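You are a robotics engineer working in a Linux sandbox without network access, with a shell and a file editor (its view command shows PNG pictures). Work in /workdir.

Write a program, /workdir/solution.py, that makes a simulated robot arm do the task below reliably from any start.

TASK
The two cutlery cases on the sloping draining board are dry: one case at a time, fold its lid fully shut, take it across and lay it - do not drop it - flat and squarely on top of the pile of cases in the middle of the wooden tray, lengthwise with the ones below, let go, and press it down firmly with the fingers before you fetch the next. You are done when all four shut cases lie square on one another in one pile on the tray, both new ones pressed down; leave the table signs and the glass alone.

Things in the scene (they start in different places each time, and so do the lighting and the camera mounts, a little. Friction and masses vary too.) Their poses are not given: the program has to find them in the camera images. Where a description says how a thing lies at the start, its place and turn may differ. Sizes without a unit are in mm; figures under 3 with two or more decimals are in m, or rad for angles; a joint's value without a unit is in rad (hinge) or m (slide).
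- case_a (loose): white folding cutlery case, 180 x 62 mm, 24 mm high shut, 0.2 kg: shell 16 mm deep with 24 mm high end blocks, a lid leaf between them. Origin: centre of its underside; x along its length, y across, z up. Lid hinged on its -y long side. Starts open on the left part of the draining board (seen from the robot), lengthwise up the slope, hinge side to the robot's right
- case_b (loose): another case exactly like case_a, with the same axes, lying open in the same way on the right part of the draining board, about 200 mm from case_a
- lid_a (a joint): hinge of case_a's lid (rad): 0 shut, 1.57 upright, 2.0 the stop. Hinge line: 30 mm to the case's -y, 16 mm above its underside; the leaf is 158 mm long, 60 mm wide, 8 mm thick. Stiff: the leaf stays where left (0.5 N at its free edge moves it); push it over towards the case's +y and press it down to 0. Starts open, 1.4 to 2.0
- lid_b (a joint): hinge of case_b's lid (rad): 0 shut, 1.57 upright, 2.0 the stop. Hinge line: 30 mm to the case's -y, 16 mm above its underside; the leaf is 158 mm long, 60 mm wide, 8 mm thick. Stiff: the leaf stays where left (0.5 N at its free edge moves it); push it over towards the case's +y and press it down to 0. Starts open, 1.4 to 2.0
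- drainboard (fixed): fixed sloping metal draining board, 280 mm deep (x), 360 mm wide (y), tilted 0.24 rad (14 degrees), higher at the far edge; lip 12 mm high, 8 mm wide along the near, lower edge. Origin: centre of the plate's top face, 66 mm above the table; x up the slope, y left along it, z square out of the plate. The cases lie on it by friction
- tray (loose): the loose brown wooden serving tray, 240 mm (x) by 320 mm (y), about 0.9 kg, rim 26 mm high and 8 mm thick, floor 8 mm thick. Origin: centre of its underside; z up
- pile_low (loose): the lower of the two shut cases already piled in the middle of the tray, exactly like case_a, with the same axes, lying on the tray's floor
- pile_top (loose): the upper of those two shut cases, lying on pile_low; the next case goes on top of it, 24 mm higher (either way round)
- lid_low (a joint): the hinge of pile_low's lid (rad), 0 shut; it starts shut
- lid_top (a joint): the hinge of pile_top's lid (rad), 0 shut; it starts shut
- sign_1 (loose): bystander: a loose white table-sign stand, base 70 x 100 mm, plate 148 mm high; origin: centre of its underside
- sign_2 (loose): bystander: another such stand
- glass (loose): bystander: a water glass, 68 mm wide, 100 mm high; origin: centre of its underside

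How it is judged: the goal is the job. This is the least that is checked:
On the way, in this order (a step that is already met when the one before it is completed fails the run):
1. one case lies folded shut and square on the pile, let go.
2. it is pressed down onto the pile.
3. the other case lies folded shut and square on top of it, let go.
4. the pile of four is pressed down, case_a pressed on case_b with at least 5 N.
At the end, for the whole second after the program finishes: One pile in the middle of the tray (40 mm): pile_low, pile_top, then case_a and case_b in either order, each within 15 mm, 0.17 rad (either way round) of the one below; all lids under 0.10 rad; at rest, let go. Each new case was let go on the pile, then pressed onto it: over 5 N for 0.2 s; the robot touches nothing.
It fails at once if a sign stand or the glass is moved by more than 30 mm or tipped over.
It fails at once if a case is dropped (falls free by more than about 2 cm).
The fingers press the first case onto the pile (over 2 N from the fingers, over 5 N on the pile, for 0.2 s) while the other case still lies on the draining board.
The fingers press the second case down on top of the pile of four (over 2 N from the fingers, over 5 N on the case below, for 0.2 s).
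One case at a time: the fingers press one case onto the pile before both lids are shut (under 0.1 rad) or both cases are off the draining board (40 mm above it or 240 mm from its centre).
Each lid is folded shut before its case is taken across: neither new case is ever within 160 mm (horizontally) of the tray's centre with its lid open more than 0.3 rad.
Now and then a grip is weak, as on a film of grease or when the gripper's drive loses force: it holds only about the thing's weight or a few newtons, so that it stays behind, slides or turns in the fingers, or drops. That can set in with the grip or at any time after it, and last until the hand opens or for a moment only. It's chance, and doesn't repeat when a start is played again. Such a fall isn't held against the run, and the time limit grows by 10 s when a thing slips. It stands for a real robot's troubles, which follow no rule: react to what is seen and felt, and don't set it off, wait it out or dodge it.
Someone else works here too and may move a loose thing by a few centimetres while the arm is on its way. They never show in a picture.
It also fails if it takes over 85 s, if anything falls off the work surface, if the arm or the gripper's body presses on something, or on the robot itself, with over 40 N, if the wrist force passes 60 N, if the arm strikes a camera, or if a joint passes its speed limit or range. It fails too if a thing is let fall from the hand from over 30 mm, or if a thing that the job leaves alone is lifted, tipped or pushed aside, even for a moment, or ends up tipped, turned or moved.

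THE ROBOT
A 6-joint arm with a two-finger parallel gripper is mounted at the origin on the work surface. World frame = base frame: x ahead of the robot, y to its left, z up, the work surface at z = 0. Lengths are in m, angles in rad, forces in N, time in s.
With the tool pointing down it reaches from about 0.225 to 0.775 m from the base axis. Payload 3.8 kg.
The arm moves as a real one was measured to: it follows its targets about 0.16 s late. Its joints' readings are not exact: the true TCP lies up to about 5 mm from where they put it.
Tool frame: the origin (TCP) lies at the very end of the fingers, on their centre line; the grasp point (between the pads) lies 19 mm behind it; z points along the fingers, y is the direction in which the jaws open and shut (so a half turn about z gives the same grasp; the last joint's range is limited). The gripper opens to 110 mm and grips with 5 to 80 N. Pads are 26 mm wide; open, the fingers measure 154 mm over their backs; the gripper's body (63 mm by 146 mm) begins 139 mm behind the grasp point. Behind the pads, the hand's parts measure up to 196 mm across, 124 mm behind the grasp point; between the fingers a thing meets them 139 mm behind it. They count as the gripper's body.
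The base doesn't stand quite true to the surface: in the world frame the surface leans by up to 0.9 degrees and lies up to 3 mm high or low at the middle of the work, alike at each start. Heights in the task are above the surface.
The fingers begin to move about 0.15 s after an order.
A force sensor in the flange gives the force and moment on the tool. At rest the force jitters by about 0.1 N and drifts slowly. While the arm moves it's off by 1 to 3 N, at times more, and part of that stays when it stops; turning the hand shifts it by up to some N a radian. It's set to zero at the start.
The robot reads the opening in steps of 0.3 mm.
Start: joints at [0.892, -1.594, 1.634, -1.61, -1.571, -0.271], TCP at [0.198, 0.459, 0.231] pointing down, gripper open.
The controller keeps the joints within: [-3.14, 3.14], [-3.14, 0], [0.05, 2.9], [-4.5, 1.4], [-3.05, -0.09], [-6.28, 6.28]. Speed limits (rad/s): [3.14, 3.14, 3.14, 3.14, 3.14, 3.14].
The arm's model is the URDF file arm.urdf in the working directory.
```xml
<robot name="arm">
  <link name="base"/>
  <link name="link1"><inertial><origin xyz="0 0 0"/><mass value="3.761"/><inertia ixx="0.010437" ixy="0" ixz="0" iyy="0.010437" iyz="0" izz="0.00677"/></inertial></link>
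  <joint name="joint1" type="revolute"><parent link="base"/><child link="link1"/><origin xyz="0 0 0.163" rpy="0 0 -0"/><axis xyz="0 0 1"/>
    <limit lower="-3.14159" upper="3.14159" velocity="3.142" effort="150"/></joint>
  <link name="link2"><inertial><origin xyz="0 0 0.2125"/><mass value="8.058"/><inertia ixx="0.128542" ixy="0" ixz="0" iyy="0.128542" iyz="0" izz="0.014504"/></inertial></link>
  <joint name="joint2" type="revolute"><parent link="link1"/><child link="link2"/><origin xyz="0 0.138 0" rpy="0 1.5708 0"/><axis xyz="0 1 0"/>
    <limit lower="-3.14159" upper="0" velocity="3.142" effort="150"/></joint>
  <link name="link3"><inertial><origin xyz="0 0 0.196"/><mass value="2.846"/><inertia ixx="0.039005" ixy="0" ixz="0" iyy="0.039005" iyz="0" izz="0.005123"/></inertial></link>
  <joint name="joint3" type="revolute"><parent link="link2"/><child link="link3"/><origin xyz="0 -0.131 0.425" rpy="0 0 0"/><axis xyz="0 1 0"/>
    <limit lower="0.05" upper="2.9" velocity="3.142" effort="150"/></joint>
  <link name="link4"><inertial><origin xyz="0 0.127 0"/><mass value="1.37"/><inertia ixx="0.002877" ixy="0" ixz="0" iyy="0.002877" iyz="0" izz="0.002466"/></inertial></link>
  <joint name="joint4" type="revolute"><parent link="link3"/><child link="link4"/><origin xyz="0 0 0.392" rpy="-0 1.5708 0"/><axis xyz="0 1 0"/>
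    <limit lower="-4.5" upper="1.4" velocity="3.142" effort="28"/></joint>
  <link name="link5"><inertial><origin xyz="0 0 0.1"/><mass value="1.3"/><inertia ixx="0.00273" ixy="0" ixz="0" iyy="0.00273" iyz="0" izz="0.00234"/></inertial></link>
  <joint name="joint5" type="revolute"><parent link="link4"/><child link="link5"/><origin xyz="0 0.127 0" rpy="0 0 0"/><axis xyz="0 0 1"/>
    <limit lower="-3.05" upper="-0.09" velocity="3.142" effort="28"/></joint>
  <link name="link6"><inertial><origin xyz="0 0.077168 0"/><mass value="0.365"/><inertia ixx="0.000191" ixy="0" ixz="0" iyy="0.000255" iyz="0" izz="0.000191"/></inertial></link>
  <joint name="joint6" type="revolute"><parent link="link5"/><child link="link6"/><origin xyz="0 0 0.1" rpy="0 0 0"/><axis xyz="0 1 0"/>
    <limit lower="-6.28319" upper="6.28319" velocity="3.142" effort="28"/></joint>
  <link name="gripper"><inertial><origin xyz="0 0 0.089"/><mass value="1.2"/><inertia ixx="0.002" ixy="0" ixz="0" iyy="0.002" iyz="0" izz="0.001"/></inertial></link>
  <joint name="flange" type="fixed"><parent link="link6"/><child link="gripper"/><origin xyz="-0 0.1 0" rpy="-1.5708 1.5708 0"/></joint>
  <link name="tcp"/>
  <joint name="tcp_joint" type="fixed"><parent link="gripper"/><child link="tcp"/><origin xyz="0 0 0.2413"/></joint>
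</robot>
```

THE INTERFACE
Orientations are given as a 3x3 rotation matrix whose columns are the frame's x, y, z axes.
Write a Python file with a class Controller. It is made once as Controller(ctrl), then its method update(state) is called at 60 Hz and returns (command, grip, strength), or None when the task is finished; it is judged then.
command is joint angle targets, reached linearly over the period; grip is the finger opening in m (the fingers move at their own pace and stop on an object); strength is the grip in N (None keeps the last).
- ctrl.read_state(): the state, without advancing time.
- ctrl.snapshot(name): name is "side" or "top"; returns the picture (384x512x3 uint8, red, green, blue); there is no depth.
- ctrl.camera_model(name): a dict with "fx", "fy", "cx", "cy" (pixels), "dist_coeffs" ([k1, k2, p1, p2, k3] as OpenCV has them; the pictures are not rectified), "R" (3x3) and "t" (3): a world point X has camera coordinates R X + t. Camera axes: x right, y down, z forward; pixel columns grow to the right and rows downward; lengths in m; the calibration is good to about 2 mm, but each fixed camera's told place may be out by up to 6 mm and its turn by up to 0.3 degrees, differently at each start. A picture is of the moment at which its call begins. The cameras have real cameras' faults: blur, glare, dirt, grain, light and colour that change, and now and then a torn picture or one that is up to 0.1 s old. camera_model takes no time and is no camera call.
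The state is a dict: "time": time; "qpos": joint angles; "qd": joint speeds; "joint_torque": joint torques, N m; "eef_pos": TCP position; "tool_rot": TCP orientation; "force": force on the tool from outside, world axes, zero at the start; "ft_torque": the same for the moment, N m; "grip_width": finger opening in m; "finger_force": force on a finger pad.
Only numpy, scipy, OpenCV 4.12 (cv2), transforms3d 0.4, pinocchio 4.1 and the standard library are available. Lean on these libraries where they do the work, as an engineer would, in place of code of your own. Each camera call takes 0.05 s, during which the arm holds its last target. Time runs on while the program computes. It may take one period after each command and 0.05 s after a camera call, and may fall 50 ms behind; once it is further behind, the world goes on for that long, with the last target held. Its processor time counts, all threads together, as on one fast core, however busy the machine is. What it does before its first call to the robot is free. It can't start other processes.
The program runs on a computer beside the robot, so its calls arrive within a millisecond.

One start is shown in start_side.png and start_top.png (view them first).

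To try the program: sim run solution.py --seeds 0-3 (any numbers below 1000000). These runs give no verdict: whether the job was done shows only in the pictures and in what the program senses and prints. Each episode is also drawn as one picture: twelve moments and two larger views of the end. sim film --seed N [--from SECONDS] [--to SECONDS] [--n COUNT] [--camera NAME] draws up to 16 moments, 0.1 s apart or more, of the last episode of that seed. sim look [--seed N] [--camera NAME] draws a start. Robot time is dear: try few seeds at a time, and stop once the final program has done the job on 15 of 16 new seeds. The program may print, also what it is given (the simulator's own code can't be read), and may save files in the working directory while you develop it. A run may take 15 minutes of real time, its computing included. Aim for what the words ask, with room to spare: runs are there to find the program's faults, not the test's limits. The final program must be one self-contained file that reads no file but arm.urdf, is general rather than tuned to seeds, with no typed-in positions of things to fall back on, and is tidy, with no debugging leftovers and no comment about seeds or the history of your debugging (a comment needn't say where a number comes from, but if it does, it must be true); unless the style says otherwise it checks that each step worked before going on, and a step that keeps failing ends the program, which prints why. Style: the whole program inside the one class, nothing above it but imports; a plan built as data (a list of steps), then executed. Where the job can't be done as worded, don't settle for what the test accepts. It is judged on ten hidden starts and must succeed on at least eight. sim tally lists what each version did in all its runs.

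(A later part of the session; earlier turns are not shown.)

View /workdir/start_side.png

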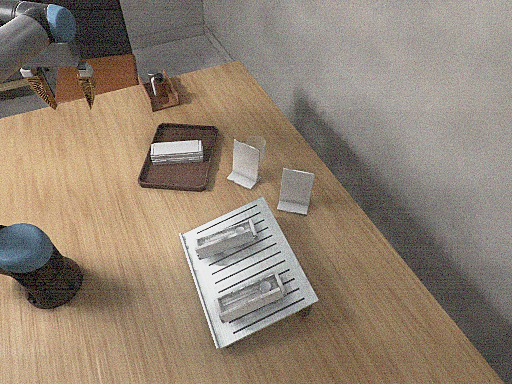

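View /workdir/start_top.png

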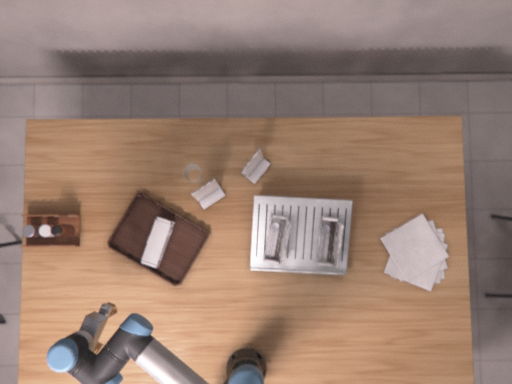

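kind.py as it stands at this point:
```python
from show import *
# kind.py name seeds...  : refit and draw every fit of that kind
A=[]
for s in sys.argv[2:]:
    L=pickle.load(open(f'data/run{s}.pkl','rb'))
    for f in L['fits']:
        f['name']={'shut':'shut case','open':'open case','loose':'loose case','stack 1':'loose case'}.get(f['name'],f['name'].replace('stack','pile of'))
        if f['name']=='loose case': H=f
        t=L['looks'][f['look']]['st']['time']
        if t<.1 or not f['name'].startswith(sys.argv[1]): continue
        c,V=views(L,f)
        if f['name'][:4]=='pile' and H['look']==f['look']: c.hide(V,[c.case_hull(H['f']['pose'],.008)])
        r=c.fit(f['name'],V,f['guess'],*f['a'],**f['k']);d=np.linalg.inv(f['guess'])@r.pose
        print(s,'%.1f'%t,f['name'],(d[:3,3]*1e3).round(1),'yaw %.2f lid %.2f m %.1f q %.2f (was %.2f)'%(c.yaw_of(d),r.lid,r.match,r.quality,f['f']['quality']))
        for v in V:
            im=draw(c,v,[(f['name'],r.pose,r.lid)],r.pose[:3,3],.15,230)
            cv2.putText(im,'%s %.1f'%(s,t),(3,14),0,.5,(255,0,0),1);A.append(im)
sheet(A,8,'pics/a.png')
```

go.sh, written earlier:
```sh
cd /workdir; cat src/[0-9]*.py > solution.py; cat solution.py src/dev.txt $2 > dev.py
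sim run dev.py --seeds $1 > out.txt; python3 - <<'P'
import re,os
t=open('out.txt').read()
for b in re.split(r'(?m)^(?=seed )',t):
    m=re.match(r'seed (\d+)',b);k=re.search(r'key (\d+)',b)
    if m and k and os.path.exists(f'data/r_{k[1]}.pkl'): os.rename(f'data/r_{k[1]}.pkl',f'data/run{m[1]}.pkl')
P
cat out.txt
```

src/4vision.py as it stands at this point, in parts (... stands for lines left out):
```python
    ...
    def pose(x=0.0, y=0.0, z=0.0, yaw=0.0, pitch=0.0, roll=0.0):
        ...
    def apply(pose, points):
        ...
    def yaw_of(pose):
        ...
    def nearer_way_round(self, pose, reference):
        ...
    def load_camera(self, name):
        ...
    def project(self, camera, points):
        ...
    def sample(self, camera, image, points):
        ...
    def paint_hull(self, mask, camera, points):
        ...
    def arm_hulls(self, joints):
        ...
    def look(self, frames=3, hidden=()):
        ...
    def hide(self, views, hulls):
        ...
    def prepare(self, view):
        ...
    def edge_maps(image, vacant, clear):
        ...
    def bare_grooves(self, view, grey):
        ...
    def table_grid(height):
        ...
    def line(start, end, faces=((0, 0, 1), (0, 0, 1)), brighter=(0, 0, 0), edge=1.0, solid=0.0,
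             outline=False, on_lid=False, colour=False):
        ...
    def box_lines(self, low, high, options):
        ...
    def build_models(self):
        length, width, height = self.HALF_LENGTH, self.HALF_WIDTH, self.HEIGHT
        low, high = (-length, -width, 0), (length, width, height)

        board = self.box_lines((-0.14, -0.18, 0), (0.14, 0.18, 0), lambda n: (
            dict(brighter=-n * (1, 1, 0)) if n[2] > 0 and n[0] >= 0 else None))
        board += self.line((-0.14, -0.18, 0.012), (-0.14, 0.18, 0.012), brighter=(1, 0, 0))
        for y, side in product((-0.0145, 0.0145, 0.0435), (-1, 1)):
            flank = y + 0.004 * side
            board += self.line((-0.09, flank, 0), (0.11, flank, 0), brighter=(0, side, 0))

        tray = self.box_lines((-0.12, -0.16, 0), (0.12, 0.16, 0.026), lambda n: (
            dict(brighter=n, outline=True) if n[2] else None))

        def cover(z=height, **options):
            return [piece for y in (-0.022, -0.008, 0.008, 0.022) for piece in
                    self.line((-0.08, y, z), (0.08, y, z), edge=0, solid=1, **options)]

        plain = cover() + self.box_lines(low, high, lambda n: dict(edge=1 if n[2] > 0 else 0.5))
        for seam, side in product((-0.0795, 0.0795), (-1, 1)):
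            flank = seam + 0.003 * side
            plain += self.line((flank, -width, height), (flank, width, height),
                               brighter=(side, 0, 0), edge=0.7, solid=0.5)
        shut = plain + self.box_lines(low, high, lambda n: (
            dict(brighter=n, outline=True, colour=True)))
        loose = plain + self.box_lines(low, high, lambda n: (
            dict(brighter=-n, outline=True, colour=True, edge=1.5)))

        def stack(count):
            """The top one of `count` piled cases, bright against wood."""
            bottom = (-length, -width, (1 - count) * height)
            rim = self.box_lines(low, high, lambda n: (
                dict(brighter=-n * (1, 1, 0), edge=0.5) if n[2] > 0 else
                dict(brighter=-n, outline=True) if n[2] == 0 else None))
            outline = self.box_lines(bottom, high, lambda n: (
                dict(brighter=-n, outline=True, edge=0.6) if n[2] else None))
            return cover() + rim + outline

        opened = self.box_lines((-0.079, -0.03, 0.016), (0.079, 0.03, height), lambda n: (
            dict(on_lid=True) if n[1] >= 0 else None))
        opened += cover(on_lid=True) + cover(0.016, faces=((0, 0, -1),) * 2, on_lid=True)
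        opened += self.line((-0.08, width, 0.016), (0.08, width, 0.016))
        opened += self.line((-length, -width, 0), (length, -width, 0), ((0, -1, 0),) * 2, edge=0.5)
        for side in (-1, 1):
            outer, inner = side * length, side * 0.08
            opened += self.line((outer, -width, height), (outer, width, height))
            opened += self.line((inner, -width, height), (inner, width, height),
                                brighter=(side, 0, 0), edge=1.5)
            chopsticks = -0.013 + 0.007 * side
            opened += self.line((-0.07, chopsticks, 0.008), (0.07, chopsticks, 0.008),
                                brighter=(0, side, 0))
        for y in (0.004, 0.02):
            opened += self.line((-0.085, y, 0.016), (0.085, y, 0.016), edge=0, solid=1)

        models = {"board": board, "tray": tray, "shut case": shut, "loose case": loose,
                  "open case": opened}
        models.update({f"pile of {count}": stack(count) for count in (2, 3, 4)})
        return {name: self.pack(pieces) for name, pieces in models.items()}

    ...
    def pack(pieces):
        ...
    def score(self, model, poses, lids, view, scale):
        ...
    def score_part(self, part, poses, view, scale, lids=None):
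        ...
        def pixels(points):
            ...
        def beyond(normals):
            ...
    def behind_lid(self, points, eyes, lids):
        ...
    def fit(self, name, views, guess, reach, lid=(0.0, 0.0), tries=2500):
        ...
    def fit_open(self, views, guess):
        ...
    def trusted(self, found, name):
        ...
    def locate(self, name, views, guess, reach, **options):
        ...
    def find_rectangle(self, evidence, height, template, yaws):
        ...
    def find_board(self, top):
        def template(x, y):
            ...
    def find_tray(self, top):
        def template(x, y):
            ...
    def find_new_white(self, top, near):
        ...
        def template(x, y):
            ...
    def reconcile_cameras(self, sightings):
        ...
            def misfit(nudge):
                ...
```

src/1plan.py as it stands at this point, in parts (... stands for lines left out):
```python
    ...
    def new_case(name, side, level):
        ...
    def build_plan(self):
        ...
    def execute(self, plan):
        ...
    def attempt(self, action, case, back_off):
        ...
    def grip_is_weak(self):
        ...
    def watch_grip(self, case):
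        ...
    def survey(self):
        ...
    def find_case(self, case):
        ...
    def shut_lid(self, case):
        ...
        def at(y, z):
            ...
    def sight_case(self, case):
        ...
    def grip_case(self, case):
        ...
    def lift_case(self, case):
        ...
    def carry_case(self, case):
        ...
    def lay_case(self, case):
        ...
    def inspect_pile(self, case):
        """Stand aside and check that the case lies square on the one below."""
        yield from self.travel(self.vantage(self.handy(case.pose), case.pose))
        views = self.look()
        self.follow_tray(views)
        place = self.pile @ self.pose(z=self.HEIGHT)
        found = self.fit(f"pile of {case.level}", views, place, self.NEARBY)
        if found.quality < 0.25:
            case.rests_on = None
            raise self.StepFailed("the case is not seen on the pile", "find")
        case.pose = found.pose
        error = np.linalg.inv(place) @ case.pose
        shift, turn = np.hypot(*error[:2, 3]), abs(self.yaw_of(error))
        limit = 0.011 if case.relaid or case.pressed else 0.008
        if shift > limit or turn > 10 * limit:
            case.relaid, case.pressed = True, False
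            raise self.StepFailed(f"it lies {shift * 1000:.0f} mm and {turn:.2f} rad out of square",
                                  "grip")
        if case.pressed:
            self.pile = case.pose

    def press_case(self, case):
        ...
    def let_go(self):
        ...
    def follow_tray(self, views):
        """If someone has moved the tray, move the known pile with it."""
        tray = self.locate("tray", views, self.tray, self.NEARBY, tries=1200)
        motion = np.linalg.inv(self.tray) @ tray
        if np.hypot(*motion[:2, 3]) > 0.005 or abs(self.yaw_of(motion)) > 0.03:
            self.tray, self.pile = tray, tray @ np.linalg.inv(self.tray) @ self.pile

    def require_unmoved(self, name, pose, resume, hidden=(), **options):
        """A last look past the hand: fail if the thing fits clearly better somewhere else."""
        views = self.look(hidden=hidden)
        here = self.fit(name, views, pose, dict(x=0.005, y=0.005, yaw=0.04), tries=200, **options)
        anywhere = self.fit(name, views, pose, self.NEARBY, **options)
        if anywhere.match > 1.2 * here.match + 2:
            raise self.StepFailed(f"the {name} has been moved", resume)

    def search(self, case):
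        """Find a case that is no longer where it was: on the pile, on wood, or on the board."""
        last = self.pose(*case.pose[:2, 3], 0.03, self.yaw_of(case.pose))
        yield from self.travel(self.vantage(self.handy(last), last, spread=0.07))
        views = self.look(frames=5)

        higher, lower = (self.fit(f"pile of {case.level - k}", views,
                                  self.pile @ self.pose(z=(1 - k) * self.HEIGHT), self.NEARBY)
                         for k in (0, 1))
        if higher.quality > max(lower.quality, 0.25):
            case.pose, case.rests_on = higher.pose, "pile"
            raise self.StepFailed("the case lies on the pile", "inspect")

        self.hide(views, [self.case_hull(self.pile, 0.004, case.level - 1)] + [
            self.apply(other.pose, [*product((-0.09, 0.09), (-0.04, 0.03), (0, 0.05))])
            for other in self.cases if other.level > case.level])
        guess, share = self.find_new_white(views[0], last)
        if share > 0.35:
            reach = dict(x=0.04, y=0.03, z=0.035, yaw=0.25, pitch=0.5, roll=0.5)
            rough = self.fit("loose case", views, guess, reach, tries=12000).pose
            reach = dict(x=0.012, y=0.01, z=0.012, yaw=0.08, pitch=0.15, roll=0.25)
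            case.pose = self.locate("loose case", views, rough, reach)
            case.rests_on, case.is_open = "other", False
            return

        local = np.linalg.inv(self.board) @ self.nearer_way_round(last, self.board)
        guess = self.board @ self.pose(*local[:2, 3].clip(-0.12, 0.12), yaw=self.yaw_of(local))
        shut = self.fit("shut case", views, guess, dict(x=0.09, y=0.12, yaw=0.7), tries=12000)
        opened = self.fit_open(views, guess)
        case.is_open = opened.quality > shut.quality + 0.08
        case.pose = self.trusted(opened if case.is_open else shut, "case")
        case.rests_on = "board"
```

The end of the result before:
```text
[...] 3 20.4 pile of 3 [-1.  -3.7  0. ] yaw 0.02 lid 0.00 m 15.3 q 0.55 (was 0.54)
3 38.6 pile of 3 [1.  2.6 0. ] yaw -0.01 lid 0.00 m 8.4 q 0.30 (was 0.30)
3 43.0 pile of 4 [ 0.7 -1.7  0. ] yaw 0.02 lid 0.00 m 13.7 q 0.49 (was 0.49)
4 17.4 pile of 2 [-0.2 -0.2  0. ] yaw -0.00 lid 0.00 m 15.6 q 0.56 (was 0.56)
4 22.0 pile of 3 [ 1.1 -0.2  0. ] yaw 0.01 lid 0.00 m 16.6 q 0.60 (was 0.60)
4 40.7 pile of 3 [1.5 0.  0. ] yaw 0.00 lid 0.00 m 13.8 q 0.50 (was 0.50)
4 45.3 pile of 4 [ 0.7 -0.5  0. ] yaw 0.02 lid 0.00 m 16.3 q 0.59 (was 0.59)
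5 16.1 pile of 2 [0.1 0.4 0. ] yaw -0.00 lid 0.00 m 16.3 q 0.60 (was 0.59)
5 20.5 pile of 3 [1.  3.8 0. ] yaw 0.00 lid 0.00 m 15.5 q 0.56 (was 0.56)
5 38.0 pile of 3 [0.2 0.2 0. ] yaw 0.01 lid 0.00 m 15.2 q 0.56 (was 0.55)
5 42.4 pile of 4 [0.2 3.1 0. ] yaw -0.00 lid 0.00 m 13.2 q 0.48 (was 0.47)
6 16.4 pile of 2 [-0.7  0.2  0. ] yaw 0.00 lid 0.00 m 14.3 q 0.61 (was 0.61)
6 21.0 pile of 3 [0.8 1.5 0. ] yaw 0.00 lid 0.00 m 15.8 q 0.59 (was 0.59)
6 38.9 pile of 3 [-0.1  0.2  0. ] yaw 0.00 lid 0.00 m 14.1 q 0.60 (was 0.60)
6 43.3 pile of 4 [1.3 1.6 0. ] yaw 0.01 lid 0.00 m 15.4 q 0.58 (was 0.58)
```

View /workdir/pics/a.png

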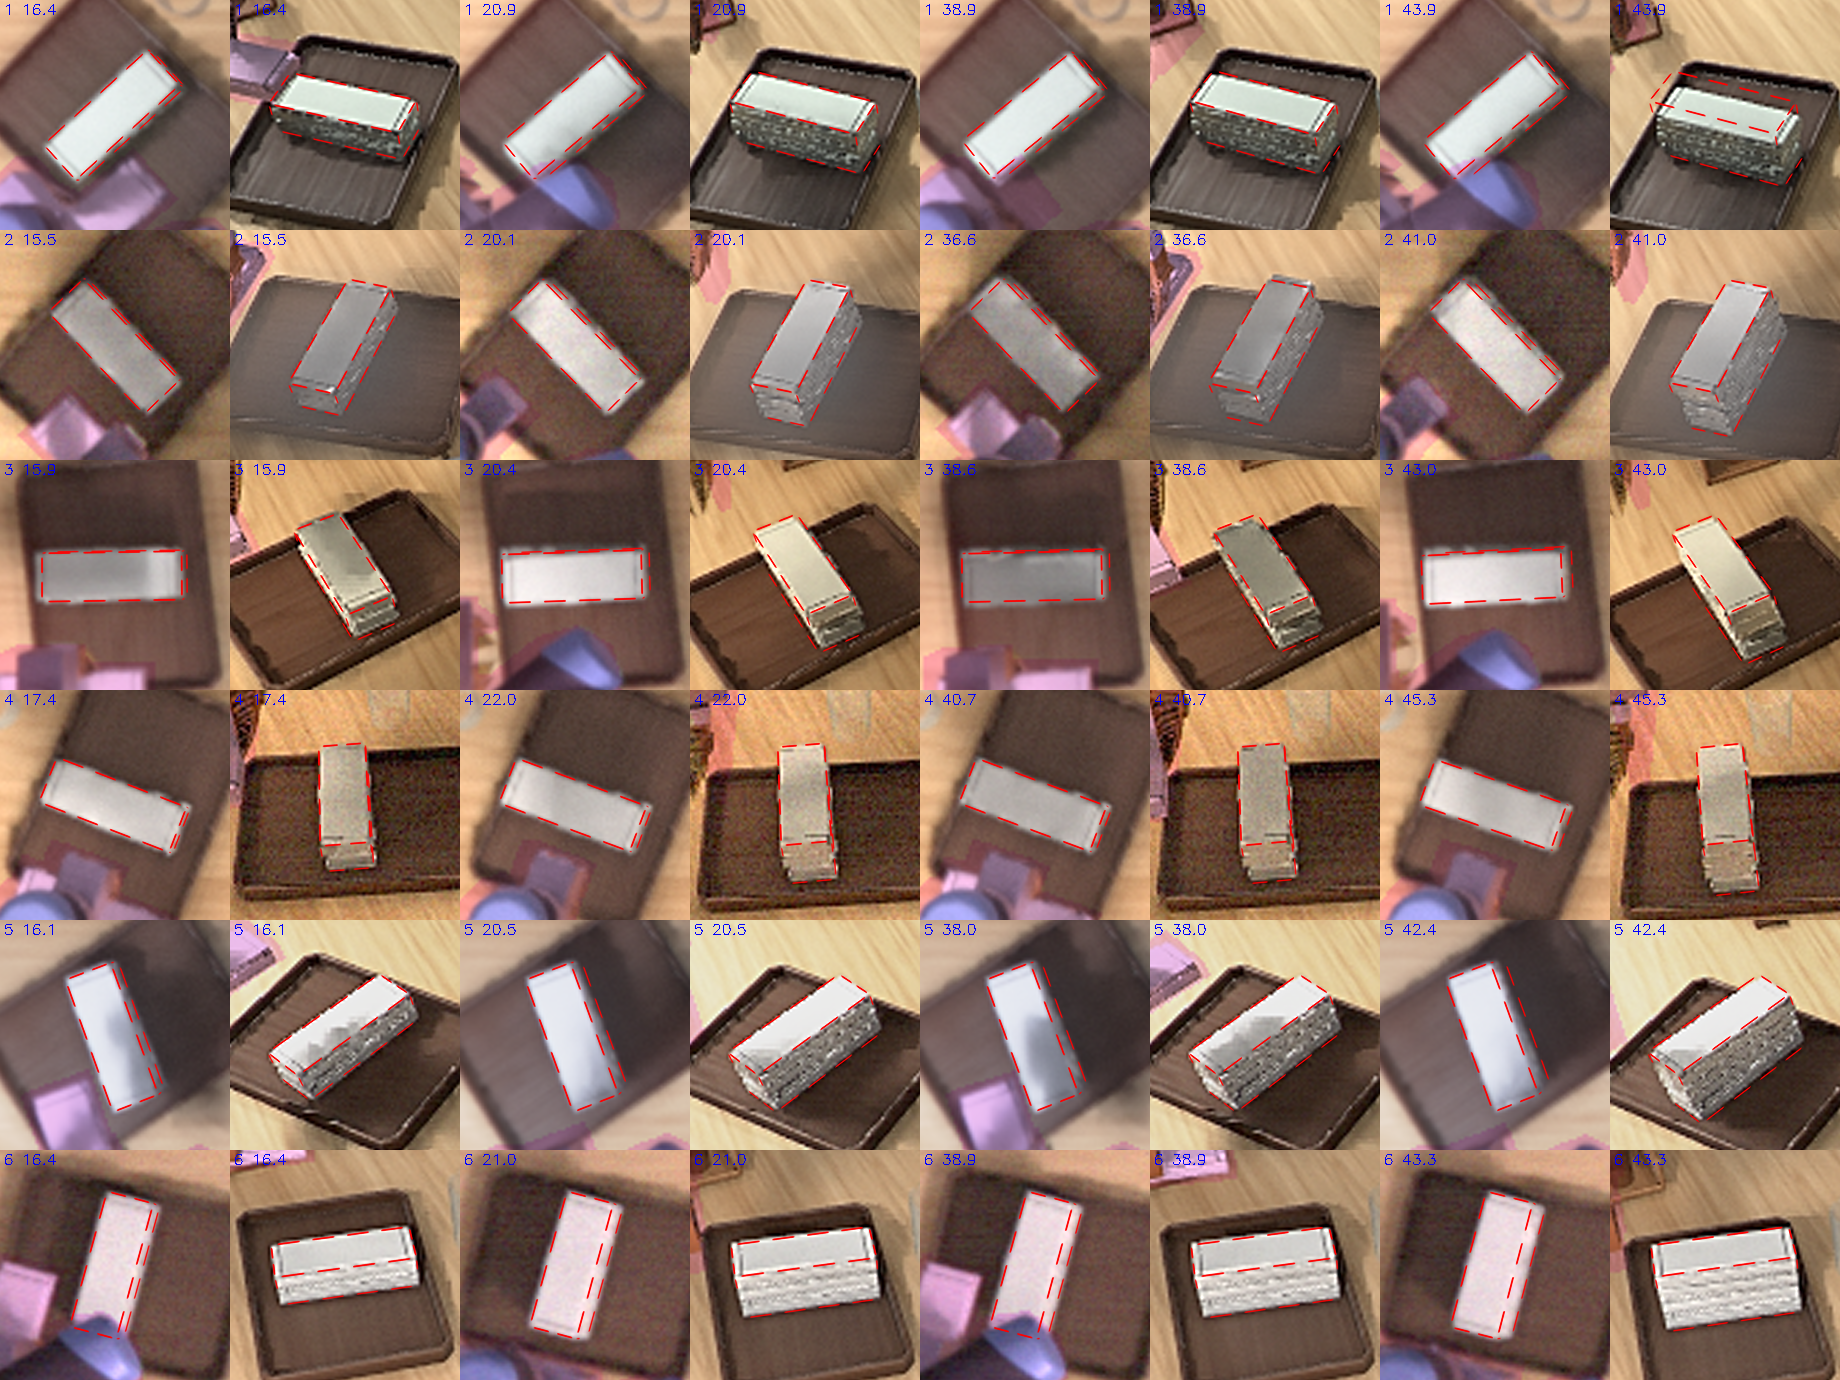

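```bash
cd /workdir; cat > ed.py <<'E'
class F:
    def __init__(s,p): s.p=p;s.s=open(p).read()
    def __enter__(s): return s
    def __exit__(s,e,*a):
        if e is None: open(s.p,'w').write(s.s)
    def rep(s,a,b):
        assert a in s.s,a
        s.s=s.s.replace(a,b)
    def between(s,a,b,new):
        i=s.s.index(a);j=s.s.index(b,i);s.s=s.s[:i]+new+s.s[j:]
E
python3 - <<'E'
from ed import F
with F('src/4vision.py') as f:
    f.between('        plain = cover()','        shut = plain','''        seams = []
        for seam, side in product((-0.0795, 0.0795), (-1, 1)):
            flank = seam + 0.003 * side
            seams += self.line((flank, -width, height), (flank, width, height),
                               brighter=(side, 0, 0), edge=0.7, solid=0.5)
        plain = cover() + seams + self.box_lines(low, high, lambda n: (
            dict(edge=1 if n[2] > 0 else 0.5)))
''')
    f.rep('''            return cover() + rim + outline''','''            tint = self.box_lines(low, high, lambda n: (
                dict(brighter=-n, outline=True, colour=True) if n[2] >= 0 else None))
            return cover() + seams + rim + outline + tint''')
with F('src/1plan.py') as f:
    f.between('''        place = self.pile @ self.pose(z=self.HEIGHT)
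        found''','        shift, turn','''        seen = self.seen_on_pile(views, case)
        if seen is None:
            case.rests_on, case.pressed = None, False
            raise self.StepFailed("the case is not seen on the pile", "find")
        case.pose = seen
        error = np.linalg.inv(self.pile) @ case.pose
''')
    f.between('        higher, lower =','            raise self.StepFailed("the case lies on','''        seen = self.seen_on_pile(views, case)
        if seen is not None:
            case.pose, case.rests_on, case.felt_offset = seen, "pile", 0.0
''')
    f.rep('''    def require_unmoved''','''    def seen_on_pile(self, views, case):
        """The case's pose if the pile looks higher by it, else None."""
        higher, lower = (self.fit(f"pile of {case.level - k}", views,
                                  self.pile @ self.pose(z=(1 - k) * self.HEIGHT), self.NEARBY)
                         for k in (0, 1))
        return higher.pose if higher.quality > lower.quality else None

    def require_unmoved''')
E
python3 kind.py pile 0 1 2 3 4 5 6;  bash go.sh 7-12
```

```text
0 17.0 pile of 2 [0.3 1.  0. ] yaw 0.00 lid 0.00 m 21.0 q 0.41 (was 0.61)
0 21.6 pile of 3 [ 8.9 -1.2  0. ] yaw -0.03 lid 0.00 m 18.2 q 0.36 (was 0.54)
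0 37.9 pile of 3 [ 4.5 -0.1  0. ] yaw -0.03 lid 0.00 m 18.4 q 0.36 (was 0.54)
0 42.3 pile of 4 [ 9.8 -2.3  0. ] yaw -0.03 lid 0.00 m 18.5 q 0.36 (was 0.55)
1 16.4 pile of 2 [ 0.6 -0.9  0. ] yaw 0.01 lid 0.00 m 18.0 q 0.39 (was 0.59)
1 20.9 pile of 3 [-3.9 -0.6  0. ] yaw -0.02 lid 0.00 m 18.6 q 0.39 (was 0.60)
1 38.9 pile of 3 [ 0.7 -0.5  0. ] yaw 0.02 lid 0.00 m 19.0 q 0.39 (was 0.59)
1 43.9 pile of 4 [-0.7  2.9  0. ] yaw 0.01 lid 0.00 m 0.3 q 0.01 (was 0.12)
2 15.5 pile of 2 [ 0.5 -0.4  0. ] yaw -0.00 lid 0.00 m 17.0 q 0.31 (was 0.46)
2 20.1 pile of 3 [-2.3 -2.2  0. ] yaw 0.01 lid 0.00 m 19.0 q 0.35 (was 0.52)
2 36.6 pile of 3 [-1.9  1.2  0. ] yaw -0.01 lid 0.00 m 14.0 q 0.26 (was 0.39)
2 41.0 pile of 4 [-2.7 -1.3  0. ] yaw 0.00 lid 0.00 m 18.7 q 0.34 (was 0.50)
3 15.9 pile of 2 [2.4 1.3 0. ] yaw 0.01 lid 0.00 m 17.3 q 0.33 (was 0.48)
3 20.4 pile of 3 [ 0.5 -3.7  0. ] yaw 0.02 lid 0.00 m 19.1 q 0.36 (was 0.54)
3 38.6 pile of 3 [1.5 1.6 0. ] yaw 0.00 lid 0.00 m 14.1 q 0.27 (was 0.30)
3 43.0 pile of 4 [ 1.7 -2.5  0. ] yaw 0.04 lid 0.00 m 16.9 q 0.32 (was 0.49)
4 17.4 pile of 2 [ 0.3 -0.9  0. ] yaw 0.04 lid 0.00 m 22.5 q 0.37 (was 0.56)
4 22.0 pile of 3 [1.3 0.7 0. ] yaw 0.04 lid 0.00 m 23.8 q 0.39 (was 0.60)
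4 40.7 pile of 3 [0.9 0.7 0. ] yaw 0.03 lid 0.00 m 21.7 q 0.36 (was 0.50)
4 45.3 pile of 4 [1.4 0.2 0. ] yaw 0.03 lid 0.00 m 22.9 q 0.38 (was 0.59)
5 16.1 pile of 2 [0.  1.2 0. ] yaw 0.00 lid 0.00 m 20.0 q 0.38 (was 0.59)
5 20.5 pile of 3 [1.5 3.8 0. ] yaw 0.00 lid 0.00 m 19.5 q 0.37 (was 0.56)
5 38.0 pile of 3 [0.9 0.2 0. ] yaw 0.01 lid 0.00 m 19.3 q 0.36 (was 0.55)
5 42.4 pile of 4 [1.8 3.4 0. ] yaw -0.00 lid 0.00 m 17.4 q 0.33 (was 0.47)
6 16.4 pile of 2 [-0.  -0.5  0. ] yaw 0.00 lid 0.00 m 20.4 q 0.46 (was 0.61)
6 21.0 pile of 3 [1.1 0.3 0. ] yaw -0.02 lid 0.00 m 22.9 q 0.44 (was 0.59)
6 38.9 pile of 3 [ 0.4 -1.2  0. ] yaw -0.01 lid 0.00 m 20.6 q 0.47 (was 0.60)
6 43.3 pile of 4 [1.5 1.  0. ] yaw -0.00 lid 0.00 m 22.4 q 0.43 (was 0.58)
seed 7: ran (51.27 s, 2.97 s of it while the program computed)
  peaks (forces smoothed over 0.04 s; joint_speed as a share of its limit): {'wrist_N': 13.33, 'joint_speed': 0.63}
  printed:
    key 18339
       3.9 fit open case d [ 0.2 -0.  -0. ] [0.01 0.   0.  ] lid 1.39 m 21.7 seen 60 q 0.36
       5.5 fit open case d [0.7 0.2 0. ] [0.01 0.   0.  ] lid 1.40 m 17.7 seen 47 q 0.37
       5.5 fit open case d [0.7 0.3 0. ] [0.01 0.   0.  ] lid 1.41 m 17.7 seen 47 q 0.37
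       10.5 fit shut case d [-1.3  2.8  0. ] [-0.02  0.    0.  ] lid 0.00 m 7.3 seen 68 q 0.11
       16.1 fit loose case d [2.4 2.5 0.3] [ 0.   -0.01  0.  ] lid 0.00 m 17.6 seen 38 q 0.46
       16.1 fit tray d [-0.4 -0.2  0. ] [0.01 0.   0.  ] lid 0.00 m 25.9 seen 46 q 0.56
       16.1 fit pile of 2 d [-0. -0.  0.] [-0.  0.  0.] lid 0.00 m 22.6 seen 52 q 0.43
       17.9 fit tray d [ 1.6 -0.8  0. ] [-0.01  0.    0.  ] lid 0.00 m 21.2 seen 35 q 0.60
       17.9 fit tray d [ 1.4 -0.9  0. ] [-0.01  0.    0.  ] lid 0.00 m 21.2 seen 35 q 0.60
       21.1 fit tray d [0.7 0.  0. ] [0. 0. 0.] lid 0.00 m 24.0 seen 44 q 0.55
       21.1 fit pile of 3 d [0.6 1.8 0. ] [0.02 0.   0.  ] lid 0.00 m 22.8 seen 53 q 0.43
       21.1 fit pile of 2 d [3.9 8.  0. ] [0.04 0.   0.  ] lid 0.00 m 16.9 seen 53 q 0.32
       26.1 fit tray d [ 0.8 -0.   0. ] [0. 0. 0.] lid 0.00 m 23.9 seen 44 q 0.55
       26.1 fit pile of 3 d [0.3 1.8 0. ] [0.02 0.   0.  ] lid 0.00 m 22.9 seen 53 q 0.43
       26.1 fit pile of 2 d [4.1 7.9 0. ] [0.03 0.   0.  ] lid 0.00 m 17.0 seen 53 q 0.32
       28.0 fit open case d [-0. -0.  0.] [-0.  0. -0.] lid 1.64 m 22.1 seen 59 q 0.37
       29.6 fit open case d [ 0.7 -0.9  0. ] [ 0.03  0.   -0.  ] lid 1.53 m 16.7 seen 46 q 0.36
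       29.6 fit open case d [ 0.5 -1.   0. ] [0.03 0.   0.  ] lid 1.53 m 16.7 seen 46 q 0.36
       34.6 fit shut case d [-0.7  0.1  0. ] [ 0.01  0.   -0.  ] lid 0.00 m 8.3 seen 68 q 0.12
       39.7 fit loose case d [ 1.6  2.1 -0.7] [-0.01 -0.01  0.  ] lid 0.00 m 16.6 seen 37 q 0.44
       39.7 fit tray d [0.4 0.5 0. ] [-0.  0.  0.] lid 0.00 m 26.0 seen 46 q 0.57
       39.7 fit pile of 3 d [-0.  -0.2  0. ] [0. 0. 0.] lid 0.00 m 22.2 seen 53 q 0.42
       41.5 fit tray d [ 0.4 -1.2  0. ] [-0.  0.  0.] lid 0.00 m 21.1 seen 35 q 0.60
       41.5 fit tray d [ 0.4 -1.1  0. ] [-0.  0.  0.] lid 0.00 m 21.1 seen 35 q 0.60
       44.7 fit tray d [1.4 0.3 0. ] [0. 0. 0.] lid 0.00 m 23.5 seen 44 q 0.54
       44.7 fit pile of 4 d [-1.2  1.4  0. ] [-0.  0.  0.] lid 0.00 m 22.6 seen 53 q 0.43
       44.7 fit pile of 3 d [2.7 8.  0. ] [0.02 0.   0.  ] lid 0.00 m 15.4 seen 53 q 0.29
       49.5 fit tray d [1.5 0.3 0. ] [0. 0. 0.] lid 0.00 m 23.4 seen 44 q 0.53
       49.5 fit pile of 4 d [-1.2  1.4  0. ] [0. 0. 0.] lid 0.00 m 22.6 seen 53 q 0.43
       49.5 fit pile of 3 d [2.8 7.9 0. ] [0.02 0.   0.  ] lid 0.00 m 15.6 seen 53 q 0.30
    Done: both cases lie shut and square on the pile and were pressed down.
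seed 8: ran (52.15 s, 2.82 s of it while the program computed)
  peaks (forces smoothed over 0.04 s; joint_speed as a share of its limit): {'wrist_N': 14.28, 'joint_speed': 0.58}
  printed:
    key 73497
       4.2 fit open case d [-0.  -0.4 -0. ] [-0.  0. -0.] lid 1.75 m 28.9 seen 61 q 0.47
       5.7 fit open case d [ 0.6 -1.2 -0. ] [-0.  0.  0.] lid 1.73 m 18.7 seen 39 q 0.48
       5.7 fit open case d [ 0.7 -1.2  0. ] [-0.  0.  0.] lid 1.74 m 18.7 seen 39 q 0.48
       10.6 fit shut case d [-0.3  0.7  0. ] [-0.04  0.    0.  ] lid 0.00 m 15.1 seen 67 q 0.22
       16.5 fit loose case d [ 3.1  4.5 -4.2] [-0.   -0.03  0.  ] lid 0.00 m 19.8 seen 48 q 0.41
       16.5 fit tray d [0.6 0.3 0. ] [-0.01  0.    0.  ] lid 0.00 m 23.8 seen 42 q 0.57
       16.5 fit pile of 2 d [ 0.  -0.1  0. ] [-0.  0.  0.] lid 0.00 m 22.8 seen 52 q 0.44
       18.2 fit tray d [-0.2 -0.3  0. ] [-0.  0.  0.] lid 0.00 m 24.4 seen 39 q 0.63
       18.2 fit tray d [-0.3 -0.3  0. ] [-0.  0.  0.] lid 0.00 m 24.3 seen 39 q 0.63
       21.3 fit tray d [-0.3 -0.6  0. ] [-0.  0.  0.] lid 0.00 m 25.7 seen 44 q 0.58
       21.3 fit pile of 3 d [-2.2  1.5  0. ] [0.06 0.   0.  ] lid 0.00 m 24.2 seen 56 q 0.43
       21.3 fit pile of 2 d [2.1 2.9 0. ] [0.06 0.   0.  ] lid 0.00 m 20.6 seen 56 q 0.37
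       26.2 fit tray d [-0.3 -1.   0. ] [-0.  0.  0.] lid 0.00 m 26.0 seen 44 q 0.59
       26.2 fit pile of 3 d [-1.9  1.3  0. ] [0.06 0.   0.  ] lid 0.00 m 24.0 seen 56 q 0.43
       26.2 fit pile of 2 d [2.  2.9 0. ] [0.06 0.   0.  ] lid 0.00 m 20.5 seen 56 q 0.36
       28.6 fit open case d [ 0.1  0.2 -0. ] [ 0.  0. -0.] lid 1.67 m 25.8 seen 57 q 0.45
       30.1 fit open case d [ 0.4  0.  -0. ] [0. 0. 0.] lid 1.67 m 19.4 seen 42 q 0.46
       30.1 fit open case d [ 0.5 -0.2 -0. ] [-0.  0.  0.] lid 1.67 m 19.4 seen 42 q 0.46
       35.2 fit shut case d [-0.5  0.6 -0. ] [-0.02  0.    0.  ] lid 0.00 m 15.1 seen 65 q 0.23
       40.6 fit loose case d [ 5.7  3.9 -2. ] [-0.01 -0.02  0.  ] lid 0.00 m 21.1 seen 48 q 0.44
       40.6 fit tray d [-0.5  0.1  0. ] [-0.  0.  0.] lid 0.00 m 24.9 seen 42 q 0.59
       40.6 fit pile of 3 d [-0.1 -0.3  0. ] [-0.  0.  0.] lid 0.00 m 23.4 seen 56 q 0.41
       42.3 fit tray d [-0.3 -0.3  0. ] [0. 0. 0.] lid 0.00 m 23.9 seen 38 q 0.63
       42.3 fit tray d [-0.3 -0.4  0. ] [0. 0. 0.] lid 0.00 m 23.9 seen 38 q 0.63
       45.4 fit tray d [-1.1 -1.1  0. ] [-0.  0.  0.] lid 0.00 m 25.3 seen 44 q 0.57
       45.4 fit pile of 4 d [-1.   1.4  0. ] [0. 0. 0.] lid 0.00 m 24.0 seen 57 q 0.42
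       45.4 fit pile of 3 d [3.1 2.5 0. ] [0. 0. 0.] lid 0.00 m 20.3 seen 56 q 0.36
       50.3 fit tray d [-1. -1.  0.] [-0.  0.  0.] lid 0.00 m 25.5 seen 44 q 0.58
       50.3 fit pile of 4 d [-1.   1.6  0. ] [0. 0. 0.] lid 0.00 m 23.9 seen 57 q 0.42
       50.3 fit pile of 3 d [2.8 2.4 0. ] [0. 0. 0.] lid 0.00 m 20.3 seen 56 q 0.36
    Done: both cases lie shut and square on the pile and were pressed down.
seed 9: ran (49.49 s, 4.12 s of it while the program computed)
  peaks (forces smoothed over 0.04 s; joint_speed as a share of its limit): {'wrist_N': 11.28, 'joint_speed': 0.59}
  printed:
    key 9288
       4.3 fit open case d [-0.8 -0.  -0. ] [0.01 0.   0.  ] lid 1.87 m 29.9 seen 63 q 0.47
       5.7 fit open case d [0.7 2.2 0. ] [-0.01  0.    0.  ] lid 1.93 m 21.3 seen 43 q 0.50
       5.7 fit open case d [1.  2.1 0. ] [-0.01  0.    0.  ] lid 1.93 m 21.3 seen 43 q 0.50
       10.9 fit shut case d [ 0.   3.6 -0. ] [-0.  0.  0.] lid 0.00 m 10.5 seen 60 q 0.18
       17.2 fit loose case d [-0.2 -2.5 -9.4] [-0.01 -0.02  0.  ] lid 0.00 m 19.9 seen 44 q 0.45
       17.2 fit tray d [ 0.4 -1.2  0. ] [-0.  0.  0.] lid 0.00 m 25.8 seen 45 q 0.57
       17.2 fit pile of 2 d [0.1 1.5 0. ] [-0.02  0.    0.  ] lid 0.00 m 17.9 seen 44 q 0.40
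       18.9 fit tray d [ 1.1 -1.3  0. ] [0. 0. 0.] lid 0.00 m 19.6 seen 34 q 0.58
       18.9 fit tray d [ 1.2 -1.5  0. ] [0. 0. 0.] lid 0.00 m 19.5 seen 34 q 0.58
       22.4 fit tray d [-0.1 -0.4  0. ] [-0.  0.  0.] lid 0.00 m 26.0 seen 47 q 0.55
       22.4 fit pile of 3 d [-2.   1.6  0. ] [0.01 0.   0.  ] lid 0.00 m 21.5 seen 52 q 0.41
       22.4 fit pile of 2 d [ 4.1 -7.8  0. ] [-0.01  0.    0.  ] lid 0.00 m 13.6 seen 52 q 0.26
       27.6 fit tray d [ 0.1 -0.2  0. ] [-0.  0.  0.] lid 0.00 m 25.5 seen 47 q 0.54
       27.6 fit pile of 3 d [-1.9  1.4  0. ] [0. 0. 0.] lid 0.00 m 21.4 seen 52 q 0.41
       27.6 fit pile of 2 d [ 4.2 -7.9  0. ] [-0.02  0.    0.  ] lid 0.00 m 13.7 seen 52 q 0.26
       30.3 fit open case d [0.8 0.8 0. ] [0.01 0.   0.  ] lid 1.49 m 23.8 seen 56 q 0.43
       31.8 fit open case d [-0.6  1.9  0. ] [-0.01  0.   -0.  ] lid 1.30 m 19.1 seen 44 q 0.43
       31.8 fit open case d [-0.5  0.6 -0. ] [ 0.03  0.   -0.  ] lid 1.30 m 19.0 seen 43 q 0.45
       37.2 fit shut case d [-0.8  2.1 -0. ] [-0.04  0.   -0.  ] lid 0.00 m 9.9 seen 63 q 0.16
    40.6 s, lift case_a: the case slipped out of the fingers
       42.5 fit pile of 4 d [-1.3 10.9  0. ] [-0.06  0.    0.  ] lid 0.00 m 6.3 seen 41 q 0.16
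       42.5 fit pile of 3 d [ 0.1 -0.8  0. ] [-0.01  0.    0.  ] lid 0.00 m 18.6 seen 41 q 0.46
       42.5 fit shut case d [-21.9  47.8  -0. ] [0.17 0.   0.  ] lid 0.00 m -14.0 seen 44 q -0.32
       42.5 fit open case d [-21.4  47.9  -0. ] [0.15 0.   0.  ] lid 1.54 m -9.2 seen 40 q -0.23
    42.5 s, find case_a: the case is not to be seen
       44.0 fit pile of 4 d [-1.  11.2  0. ] [-0.07  0.    0.  ] lid 0.00 m 6.2 seen 40 q 0.15
       44.0 fit pile of 3 d [ 0.3 -0.8  0. ] [-0.01  0.    0.  ] lid 0.00 m 18.8 seen 41 q 0.46
       44.0 fit shut case d [-21.9  48.1  -0. ] [0.17 0.   0.  ] lid 0.00 m -14.0 seen 44 q -0.32
       44.0 fit open case d [-36.6  45.5  -0. ] [0.26 0.   0.  ] lid 1.51 m -9.8 seen 44 q -0.22
    44.0 s, find case_a: the case is not to be seen
       45.6 fit pile of 4 d [-0.6 11.1  0. ] [-0.07  0.    0.  ] lid 0.00 m 6.3 seen 40 q 0.16
       45.6 fit pile of 3 d [ 0.4 -0.6  0. ] [-0.01  0.    0.  ] lid 0.00 m 18.6 seen 41 q 0.46
       45.6 fit shut case d [-17.2  49.5  -0. ] [0.12 0.   0.  ] lid 0.00 m -13.9 seen 39 q -0.36
       45.6 fit open case d [-25.1  48.1   0. ] [0.15 0.   0.  ] lid 1.54 m -9.3 seen 39 q -0.24
    45.6 s, find case_a: the case is not to be seen
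       47.1 fit pile of 4 d [-0.9 11.1  0. ] [-0.07  0.    0.  ] lid 0.00 m 6.3 seen 40 q 0.16
       47.1 fit pile of 3 d [ 0.3 -0.5  0. ] [-0.01  0.    0.  ] lid 0.00 m 18.7 seen 41 q 0.46
       47.1 fit shut case d [-21.8  47.9  -0. ] [0.17 0.   0.  ] lid 0.00 m -14.0 seen 44 q -0.32
       47.1 fit open case d [-25.4  48.1   0. ] [0.15 0.   0.  ] lid 1.54 m -9.1 seen 39 q -0.23
    47.1 s, find case_a: the case is not to be seen
    Giving up: 'find case_a' failed 4 times.
seed 10: ran (23.49 s, 3.38 s of it while the program computed)
  peaks (forces smoothed over 0.04 s; joint_speed as a share of its limit): {'wrist_N': 21.52, 'joint_speed': 0.52}
  printed:
    key 95482
       4.2 fit open case d [-1.  -4.2  0. ] [-0.01  0.    0.  ] lid 1.41 m 19.5 seen 58 q 0.34
       5.6 fit open case d [-0.1  1.4 -0. ] [-0.03  0.    0.  ] lid 1.53 m 17.1 seen 44 q 0.39
       5.6 fit open case d [0.1 1.5 0. ] [-0.03  0.    0.  ] lid 1.53 m 17.1 seen 44 q 0.39
       11.1 fit shut case d [-0.6  1.7  0. ] [-0.01  0.    0.  ] lid 0.00 m 10.9 seen 66 q 0.16
    14.5 s, lift case_b: the case slipped out of the fingers
       16.4 fit pile of 3 d [-18.    4.6   0. ] [-0.  0.  0.] lid 0.00 m 14.5 seen 56 q 0.26
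       16.4 fit pile of 2 d [-0.1  0.1  0. ] [0. 0. 0.] lid 0.00 m 22.8 seen 56 q 0.41
       16.4 fit shut case d [-46.8 120.    0. ] [0.7 0.  0. ] lid 0.00 m -10.6 seen 37 q -0.29
       16.4 fit open case d [-54.3 -41.9   0. ] [-0.14  0.    0.  ] lid 1.35 m -11.1 seen 42 q -0.26
    16.4 s, find case_b: the case is not to be seen
       18.0 fit pile of 3 d [-18.    4.6   0. ] [0. 0. 0.] lid 0.00 m 14.4 seen 56 q 0.26
       18.0 fit pile of 2 d [-0.2  0.   0. ] [0. 0. 0.] lid 0.00 m 22.8 seen 56 q 0.41
       18.0 fit loose case d [-40.  -30.  -33.5] [ 0.07 -0.49  0.5 ] lid 0.00 m -12.9 seen 61 q -0.21
       18.0 fit loose case d [ 0.9 -9.9 12. ] [ 0.04 -0.15  0.25] lid 0.00 m -5.1 seen 48 q -0.11
    18.0 s, find case_b: the loose case is not to be seen
       19.5 fit pile of 3 d [-18.1   4.6   0. ] [-0.  0.  0.] lid 0.00 m 14.4 seen 56 q 0.26
       19.5 fit pile of 2 d [-0.1  0.1  0. ] [0. 0. 0.] lid 0.00 m 22.8 seen 56 q 0.41
       19.5 fit shut case d [-46.8 120.    0. ] [0.7 0.  0. ] lid 0.00 m -11.4 seen 37 q -0.31
       19.5 fit open case d [-55.2 -42.6   0. ] [-0.13  0.    0.  ] lid 1.35 m -10.9 seen 44 q -0.25
    19.5 s, find case_b: the case is not to be seen
       21.1 fit pile of 3 d [-18.    4.6   0. ] [-0.  0.  0.] lid 0.00 m 14.4 seen 56 q 0.26
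       21.1 fit pile of 2 d [-0.3  0.1  0. ] [0. 0. 0.] lid 0.00 m 22.8 seen 56 q 0.41
       21.1 fit shut case d [-46.9 120.    0. ] [0.7 0.  0. ] lid 0.00 m -11.5 seen 37 q -0.31
       21.1 fit open case d [-55.2 -42.8   0. ] [-0.12  0.    0.  ] lid 1.35 m -11.0 seen 44 q -0.25
    21.1 s, find case_b: the case is not to be seen
    Giving up: 'find case_b' failed 4 times.
seed 11: ran (53.13 s, 2.29 s of it while the program computed)
  peaks (forces smoothed over 0.04 s; joint_speed as a share of its limit): {'wrist_N': 12.82, 'joint_speed': 0.64}
  printed:
    key 6387
       4.1 fit open case d [-0.6 -0.3  0. ] [-0.  0.  0.] lid 1.47 m 19.4 seen 59 q 0.33
       5.6 fit open case d [0.6 0.8 0. ] [-0.04  0.   -0.  ] lid 1.44 m 15.0 seen 48 q 0.32
       5.6 fit open case d [2.8 1.4 0. ] [ 0.02  0.   -0.  ] lid 1.30 m 15.0 seen 49 q 0.31
       10.8 fit shut case d [0.3 3.3 0. ] [-0.01  0.   -0.  ] lid 0.00 m 8.1 seen 68 q 0.12
       17.3 fit loose case d [ 1.1 -3.4 -1.8] [ 0.02 -0.01  0.  ] lid 0.00 m 15.7 seen 46 q 0.34
       17.3 fit tray d [ 0.7 -0.1  0. ] [0. 0. 0.] lid 0.00 m 20.9 seen 45 q 0.46
       17.3 fit pile of 2 d [-0.2  0.2  0. ] [0.04 0.   0.  ] lid 0.00 m 19.1 seen 43 q 0.44
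       18.9 fit tray d [0.7 0.7 0. ] [-0.01  0.    0.  ] lid 0.00 m 18.1 seen 37 q 0.49
       18.9 fit tray d [0.5 0.5 0. ] [-0.01  0.    0.  ] lid 0.00 m 18.1 seen 37 q 0.49
       22.0 fit tray d [ 1.2 -0.4  0. ] [-0.02  0.    0.  ] lid 0.00 m 25.2 seen 50 q 0.50
       22.0 fit pile of 3 d [ 0.4 -2.6  0. ] [0. 0. 0.] lid 0.00 m 20.4 seen 51 q 0.40
       22.0 fit pile of 2 d [  3.1 -13.1   0. ] [-0.02  0.    0.  ] lid 0.00 m 10.6 seen 49 q 0.21
       26.8 fit tray d [0.1 0.2 0. ] [-0.02  0.    0.  ] lid 0.00 m 23.7 seen 50 q 0.48
       26.8 fit pile of 3 d [ 0.  -2.5  0. ] [0. 0. 0.] lid 0.00 m 19.4 seen 51 q 0.38
       26.8 fit pile of 2 d [ 2.5 -6.6  0. ] [0. 0. 0.] lid 0.00 m 8.8 seen 51 q 0.17
       29.3 fit open case d [ 0.8  0.7 -0. ] [0.01 0.   0.  ] lid 1.35 m 22.7 seen 61 q 0.37
       30.7 fit open case d [ 0.   0.3 -0. ] [-0.01  0.    0.  ] lid 1.30 m 17.8 seen 48 q 0.37
       30.7 fit open case d [0.  0.3 0. ] [-0.01  0.    0.  ] lid 1.30 m 17.7 seen 48 q 0.37
       35.9 fit shut case d [-2.6  2.4  0. ] [-0.02  0.    0.  ] lid 0.00 m 10.7 seen 68 q 0.16
       42.1 fit loose case d [-0.2 -1.6 -2.2] [0.02 0.01 0.  ] lid 0.00 m 16.6 seen 46 q 0.36
       42.1 fit tray d [ 0.6 -0.5  0. ] [0. 0. 0.] lid 0.00 m 21.3 seen 45 q 0.47
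       42.1 fit pile of 3 d [ 0.5 -0.5  0. ] [0. 0. 0.] lid 0.00 m 19.0 seen 42 q 0.45
       43.8 fit tray d [ 0.8 -1.   0. ] [0. 0. 0.] lid 0.00 m 15.9 seen 33 q 0.47
       43.8 fit tray d [ 0.8 -0.9  0. ] [0. 0. 0.] lid 0.00 m 15.9 seen 33 q 0.47
       46.7 fit tray d [ 0.4 -0.4  0. ] [-0.02  0.    0.  ] lid 0.00 m 24.8 seen 50 q 0.50
       46.7 fit pile of 4 d [ 0.3 -1.   0. ] [0. 0. 0.] lid 0.00 m 21.0 seen 51 q 0.41
       46.7 fit pile of 3 d [ 2.5 -6.4  0. ] [0.02 0.   0.  ] lid 0.00 m 7.8 seen 51 q 0.15
       51.3 fit tray d [ 0.1 -0.3  0. ] [-0.02  0.    0.  ] lid 0.00 m 24.8 seen 50 q 0.50
       51.3 fit pile of 4 d [ 0.1 -0.9  0. ] [0. 0. 0.] lid 0.00 m 20.1 seen 51 q 0.40
       51.3 fit pile of 3 d [ 2.2 -5.9  0. ] [0.01 0.   0.  ] lid 0.00 m 10.2 seen 51 q 0.20
    Done: both cases lie shut and square on the pile and were pressed down.
seed 12: ran (51.04 s, 2.21 s of it while the program computed)
  peaks (forces smoothed over 0.04 s; joint_speed as a share of its limit): {'wrist_N': 12.55, 'joint_speed': 0.57}
  printed:
    key 54964
       3.7 fit open case d [-0.  -0.2  0. ] [ 0.  0. -0.] lid 1.81 m 33.6 seen 60 q 0.56
       5.3 fit open case d [ 0.3 -0.3  0. ] [-0.01  0.   -0.  ] lid 1.81 m 25.2 seen 42 q 0.61
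       5.3 fit open case d [ 0.3 -0.5  0. ] [-0.  0. -0.] lid 1.81 m 25.2 seen 42 q 0.61
       10.4 fit shut case d [-0.4  7.  -0. ] [0.02 0.   0.  ] lid 0.00 m 12.2 seen 64 q 0.19
       16.2 fit loose case d [-0.5 -2.3  8.3] [ 0.   -0.14  0.  ] lid 0.00 m 12.7 seen 34 q 0.38
       16.2 fit tray d [-2.4 -0.5  0. ] [0.02 0.   0.  ] lid 0.00 m 18.7 seen 43 q 0.43
       16.2 fit pile of 2 d [-0.1  0.   0. ] [-0.  0.  0.] lid 0.00 m 17.8 seen 56 q 0.32
       18.0 fit tray d [1.9 0.5 0. ] [0.01 0.   0.  ] lid 0.00 m 20.3 seen 39 q 0.51
       18.0 fit tray d [2.  0.2 0. ] [0.01 0.   0.  ] lid 0.00 m 20.3 seen 39 q 0.51
       20.5 fit tray d [3.6 0.3 0. ] [0.01 0.   0.  ] lid 0.00 m 19.1 seen 46 q 0.42
       20.5 fit pile of 3 d [5.  0.3 0. ] [-0.02  0.    0.  ] lid 0.00 m 17.0 seen 57 q 0.30
       20.5 fit pile of 2 d [12.7 -3.7  0. ] [-0.01  0.    0.  ] lid 0.00 m 11.9 seen 56 q 0.21
       25.3 fit tray d [ 3.8 -0.   0. ] [0.01 0.   0.  ] lid 0.00 m 19.5 seen 46 q 0.42
       25.3 fit pile of 3 d [5.  0.8 0. ] [-0.02  0.    0.  ] lid 0.00 m 16.9 seen 57 q 0.30
       25.3 fit pile of 2 d [13.6  0.4  0. ] [-0.07  0.    0.  ] lid 0.00 m 11.6 seen 56 q 0.21
       27.6 fit open case d [-0.6  1.4  0. ] [0.02 0.   0.  ] lid 1.46 m 24.4 seen 58 q 0.42
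       29.2 fit open case d [ 1.2 -3.4  0. ] [-0.  0.  0.] lid 1.41 m 21.7 seen 44 q 0.49
       29.2 fit open case d [ 1.  -3.3  0. ] [-0.  0.  0.] lid 1.40 m 21.7 seen 44 q 0.49
       34.4 fit shut case d [1.3 0.8 0. ] [0. 0. 0.] lid 0.00 m 11.3 seen 66 q 0.17
       39.9 fit loose case d [-6.  -1.3 -4.6] [ 0.01 -0.03  0.  ] lid 0.00 m 13.2 seen 35 q 0.38
       39.9 fit tray d [ 3.8 -0.3  0. ] [0.01 0.   0.  ] lid 0.00 m 16.7 seen 41 q 0.40
       39.9 fit pile of 3 d [ 0.6 -1.8  0. ] [0.03 0.   0.  ] lid 0.00 m 17.5 seen 57 q 0.31
       41.4 fit tray d [-0.4 -0.3  0. ] [-0.  0.  0.] lid 0.00 m 17.3 seen 34 q 0.51
       41.4 fit tray d [-0.2 -0.1  0. ] [-0.  0.  0.] lid 0.00 m 17.3 seen 34 q 0.51
       44.5 fit tray d [-3.7  0.2  0. ] [0.01 0.   0.  ] lid 0.00 m 18.7 seen 46 q 0.41
       44.5 fit pile of 4 d [-0.2  0.5  0. ] [-0.01  0.    0.  ] lid 0.00 m 17.6 seen 57 q 0.31
       44.5 fit pile of 3 d [11.  -4.1  0. ] [0.01 0.   0.  ] lid 0.00 m 11.3 seen 53 q 0.21
       49.2 fit tray d [-3.  -0.2  0. ] [0.01 0.   0.  ] lid 0.00 m 19.2 seen 46 q 0.42
       49.2 fit pile of 4 d [-0.3  1.5  0. ] [-0.02  0.    0.  ] lid 0.00 m 16.8 seen 57 q 0.30
       49.2 fit pile of 3 d [9.7 2.8 0. ] [-0.08  0.    0.  ] lid 0.00 m 9.7 seen 57 q 0.17
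    Done: both cases lie shut and square on the pile and were pressed down.
seed 7 drawn, picture: /workdir/pics/film_25_7.png
seed 8 drawn, picture: /workdir/pics/film_25_8.png
seed 9 drawn, picture: /workdir/pics/film_25_9.png
seed 10 drawn, picture: /workdir/pics/film_25_10.png
seed 11 drawn, picture: /workdir/pics/film_25_11.png
seed 12 drawn, picture: /workdir/pics/film_25_12.png
6 run
```

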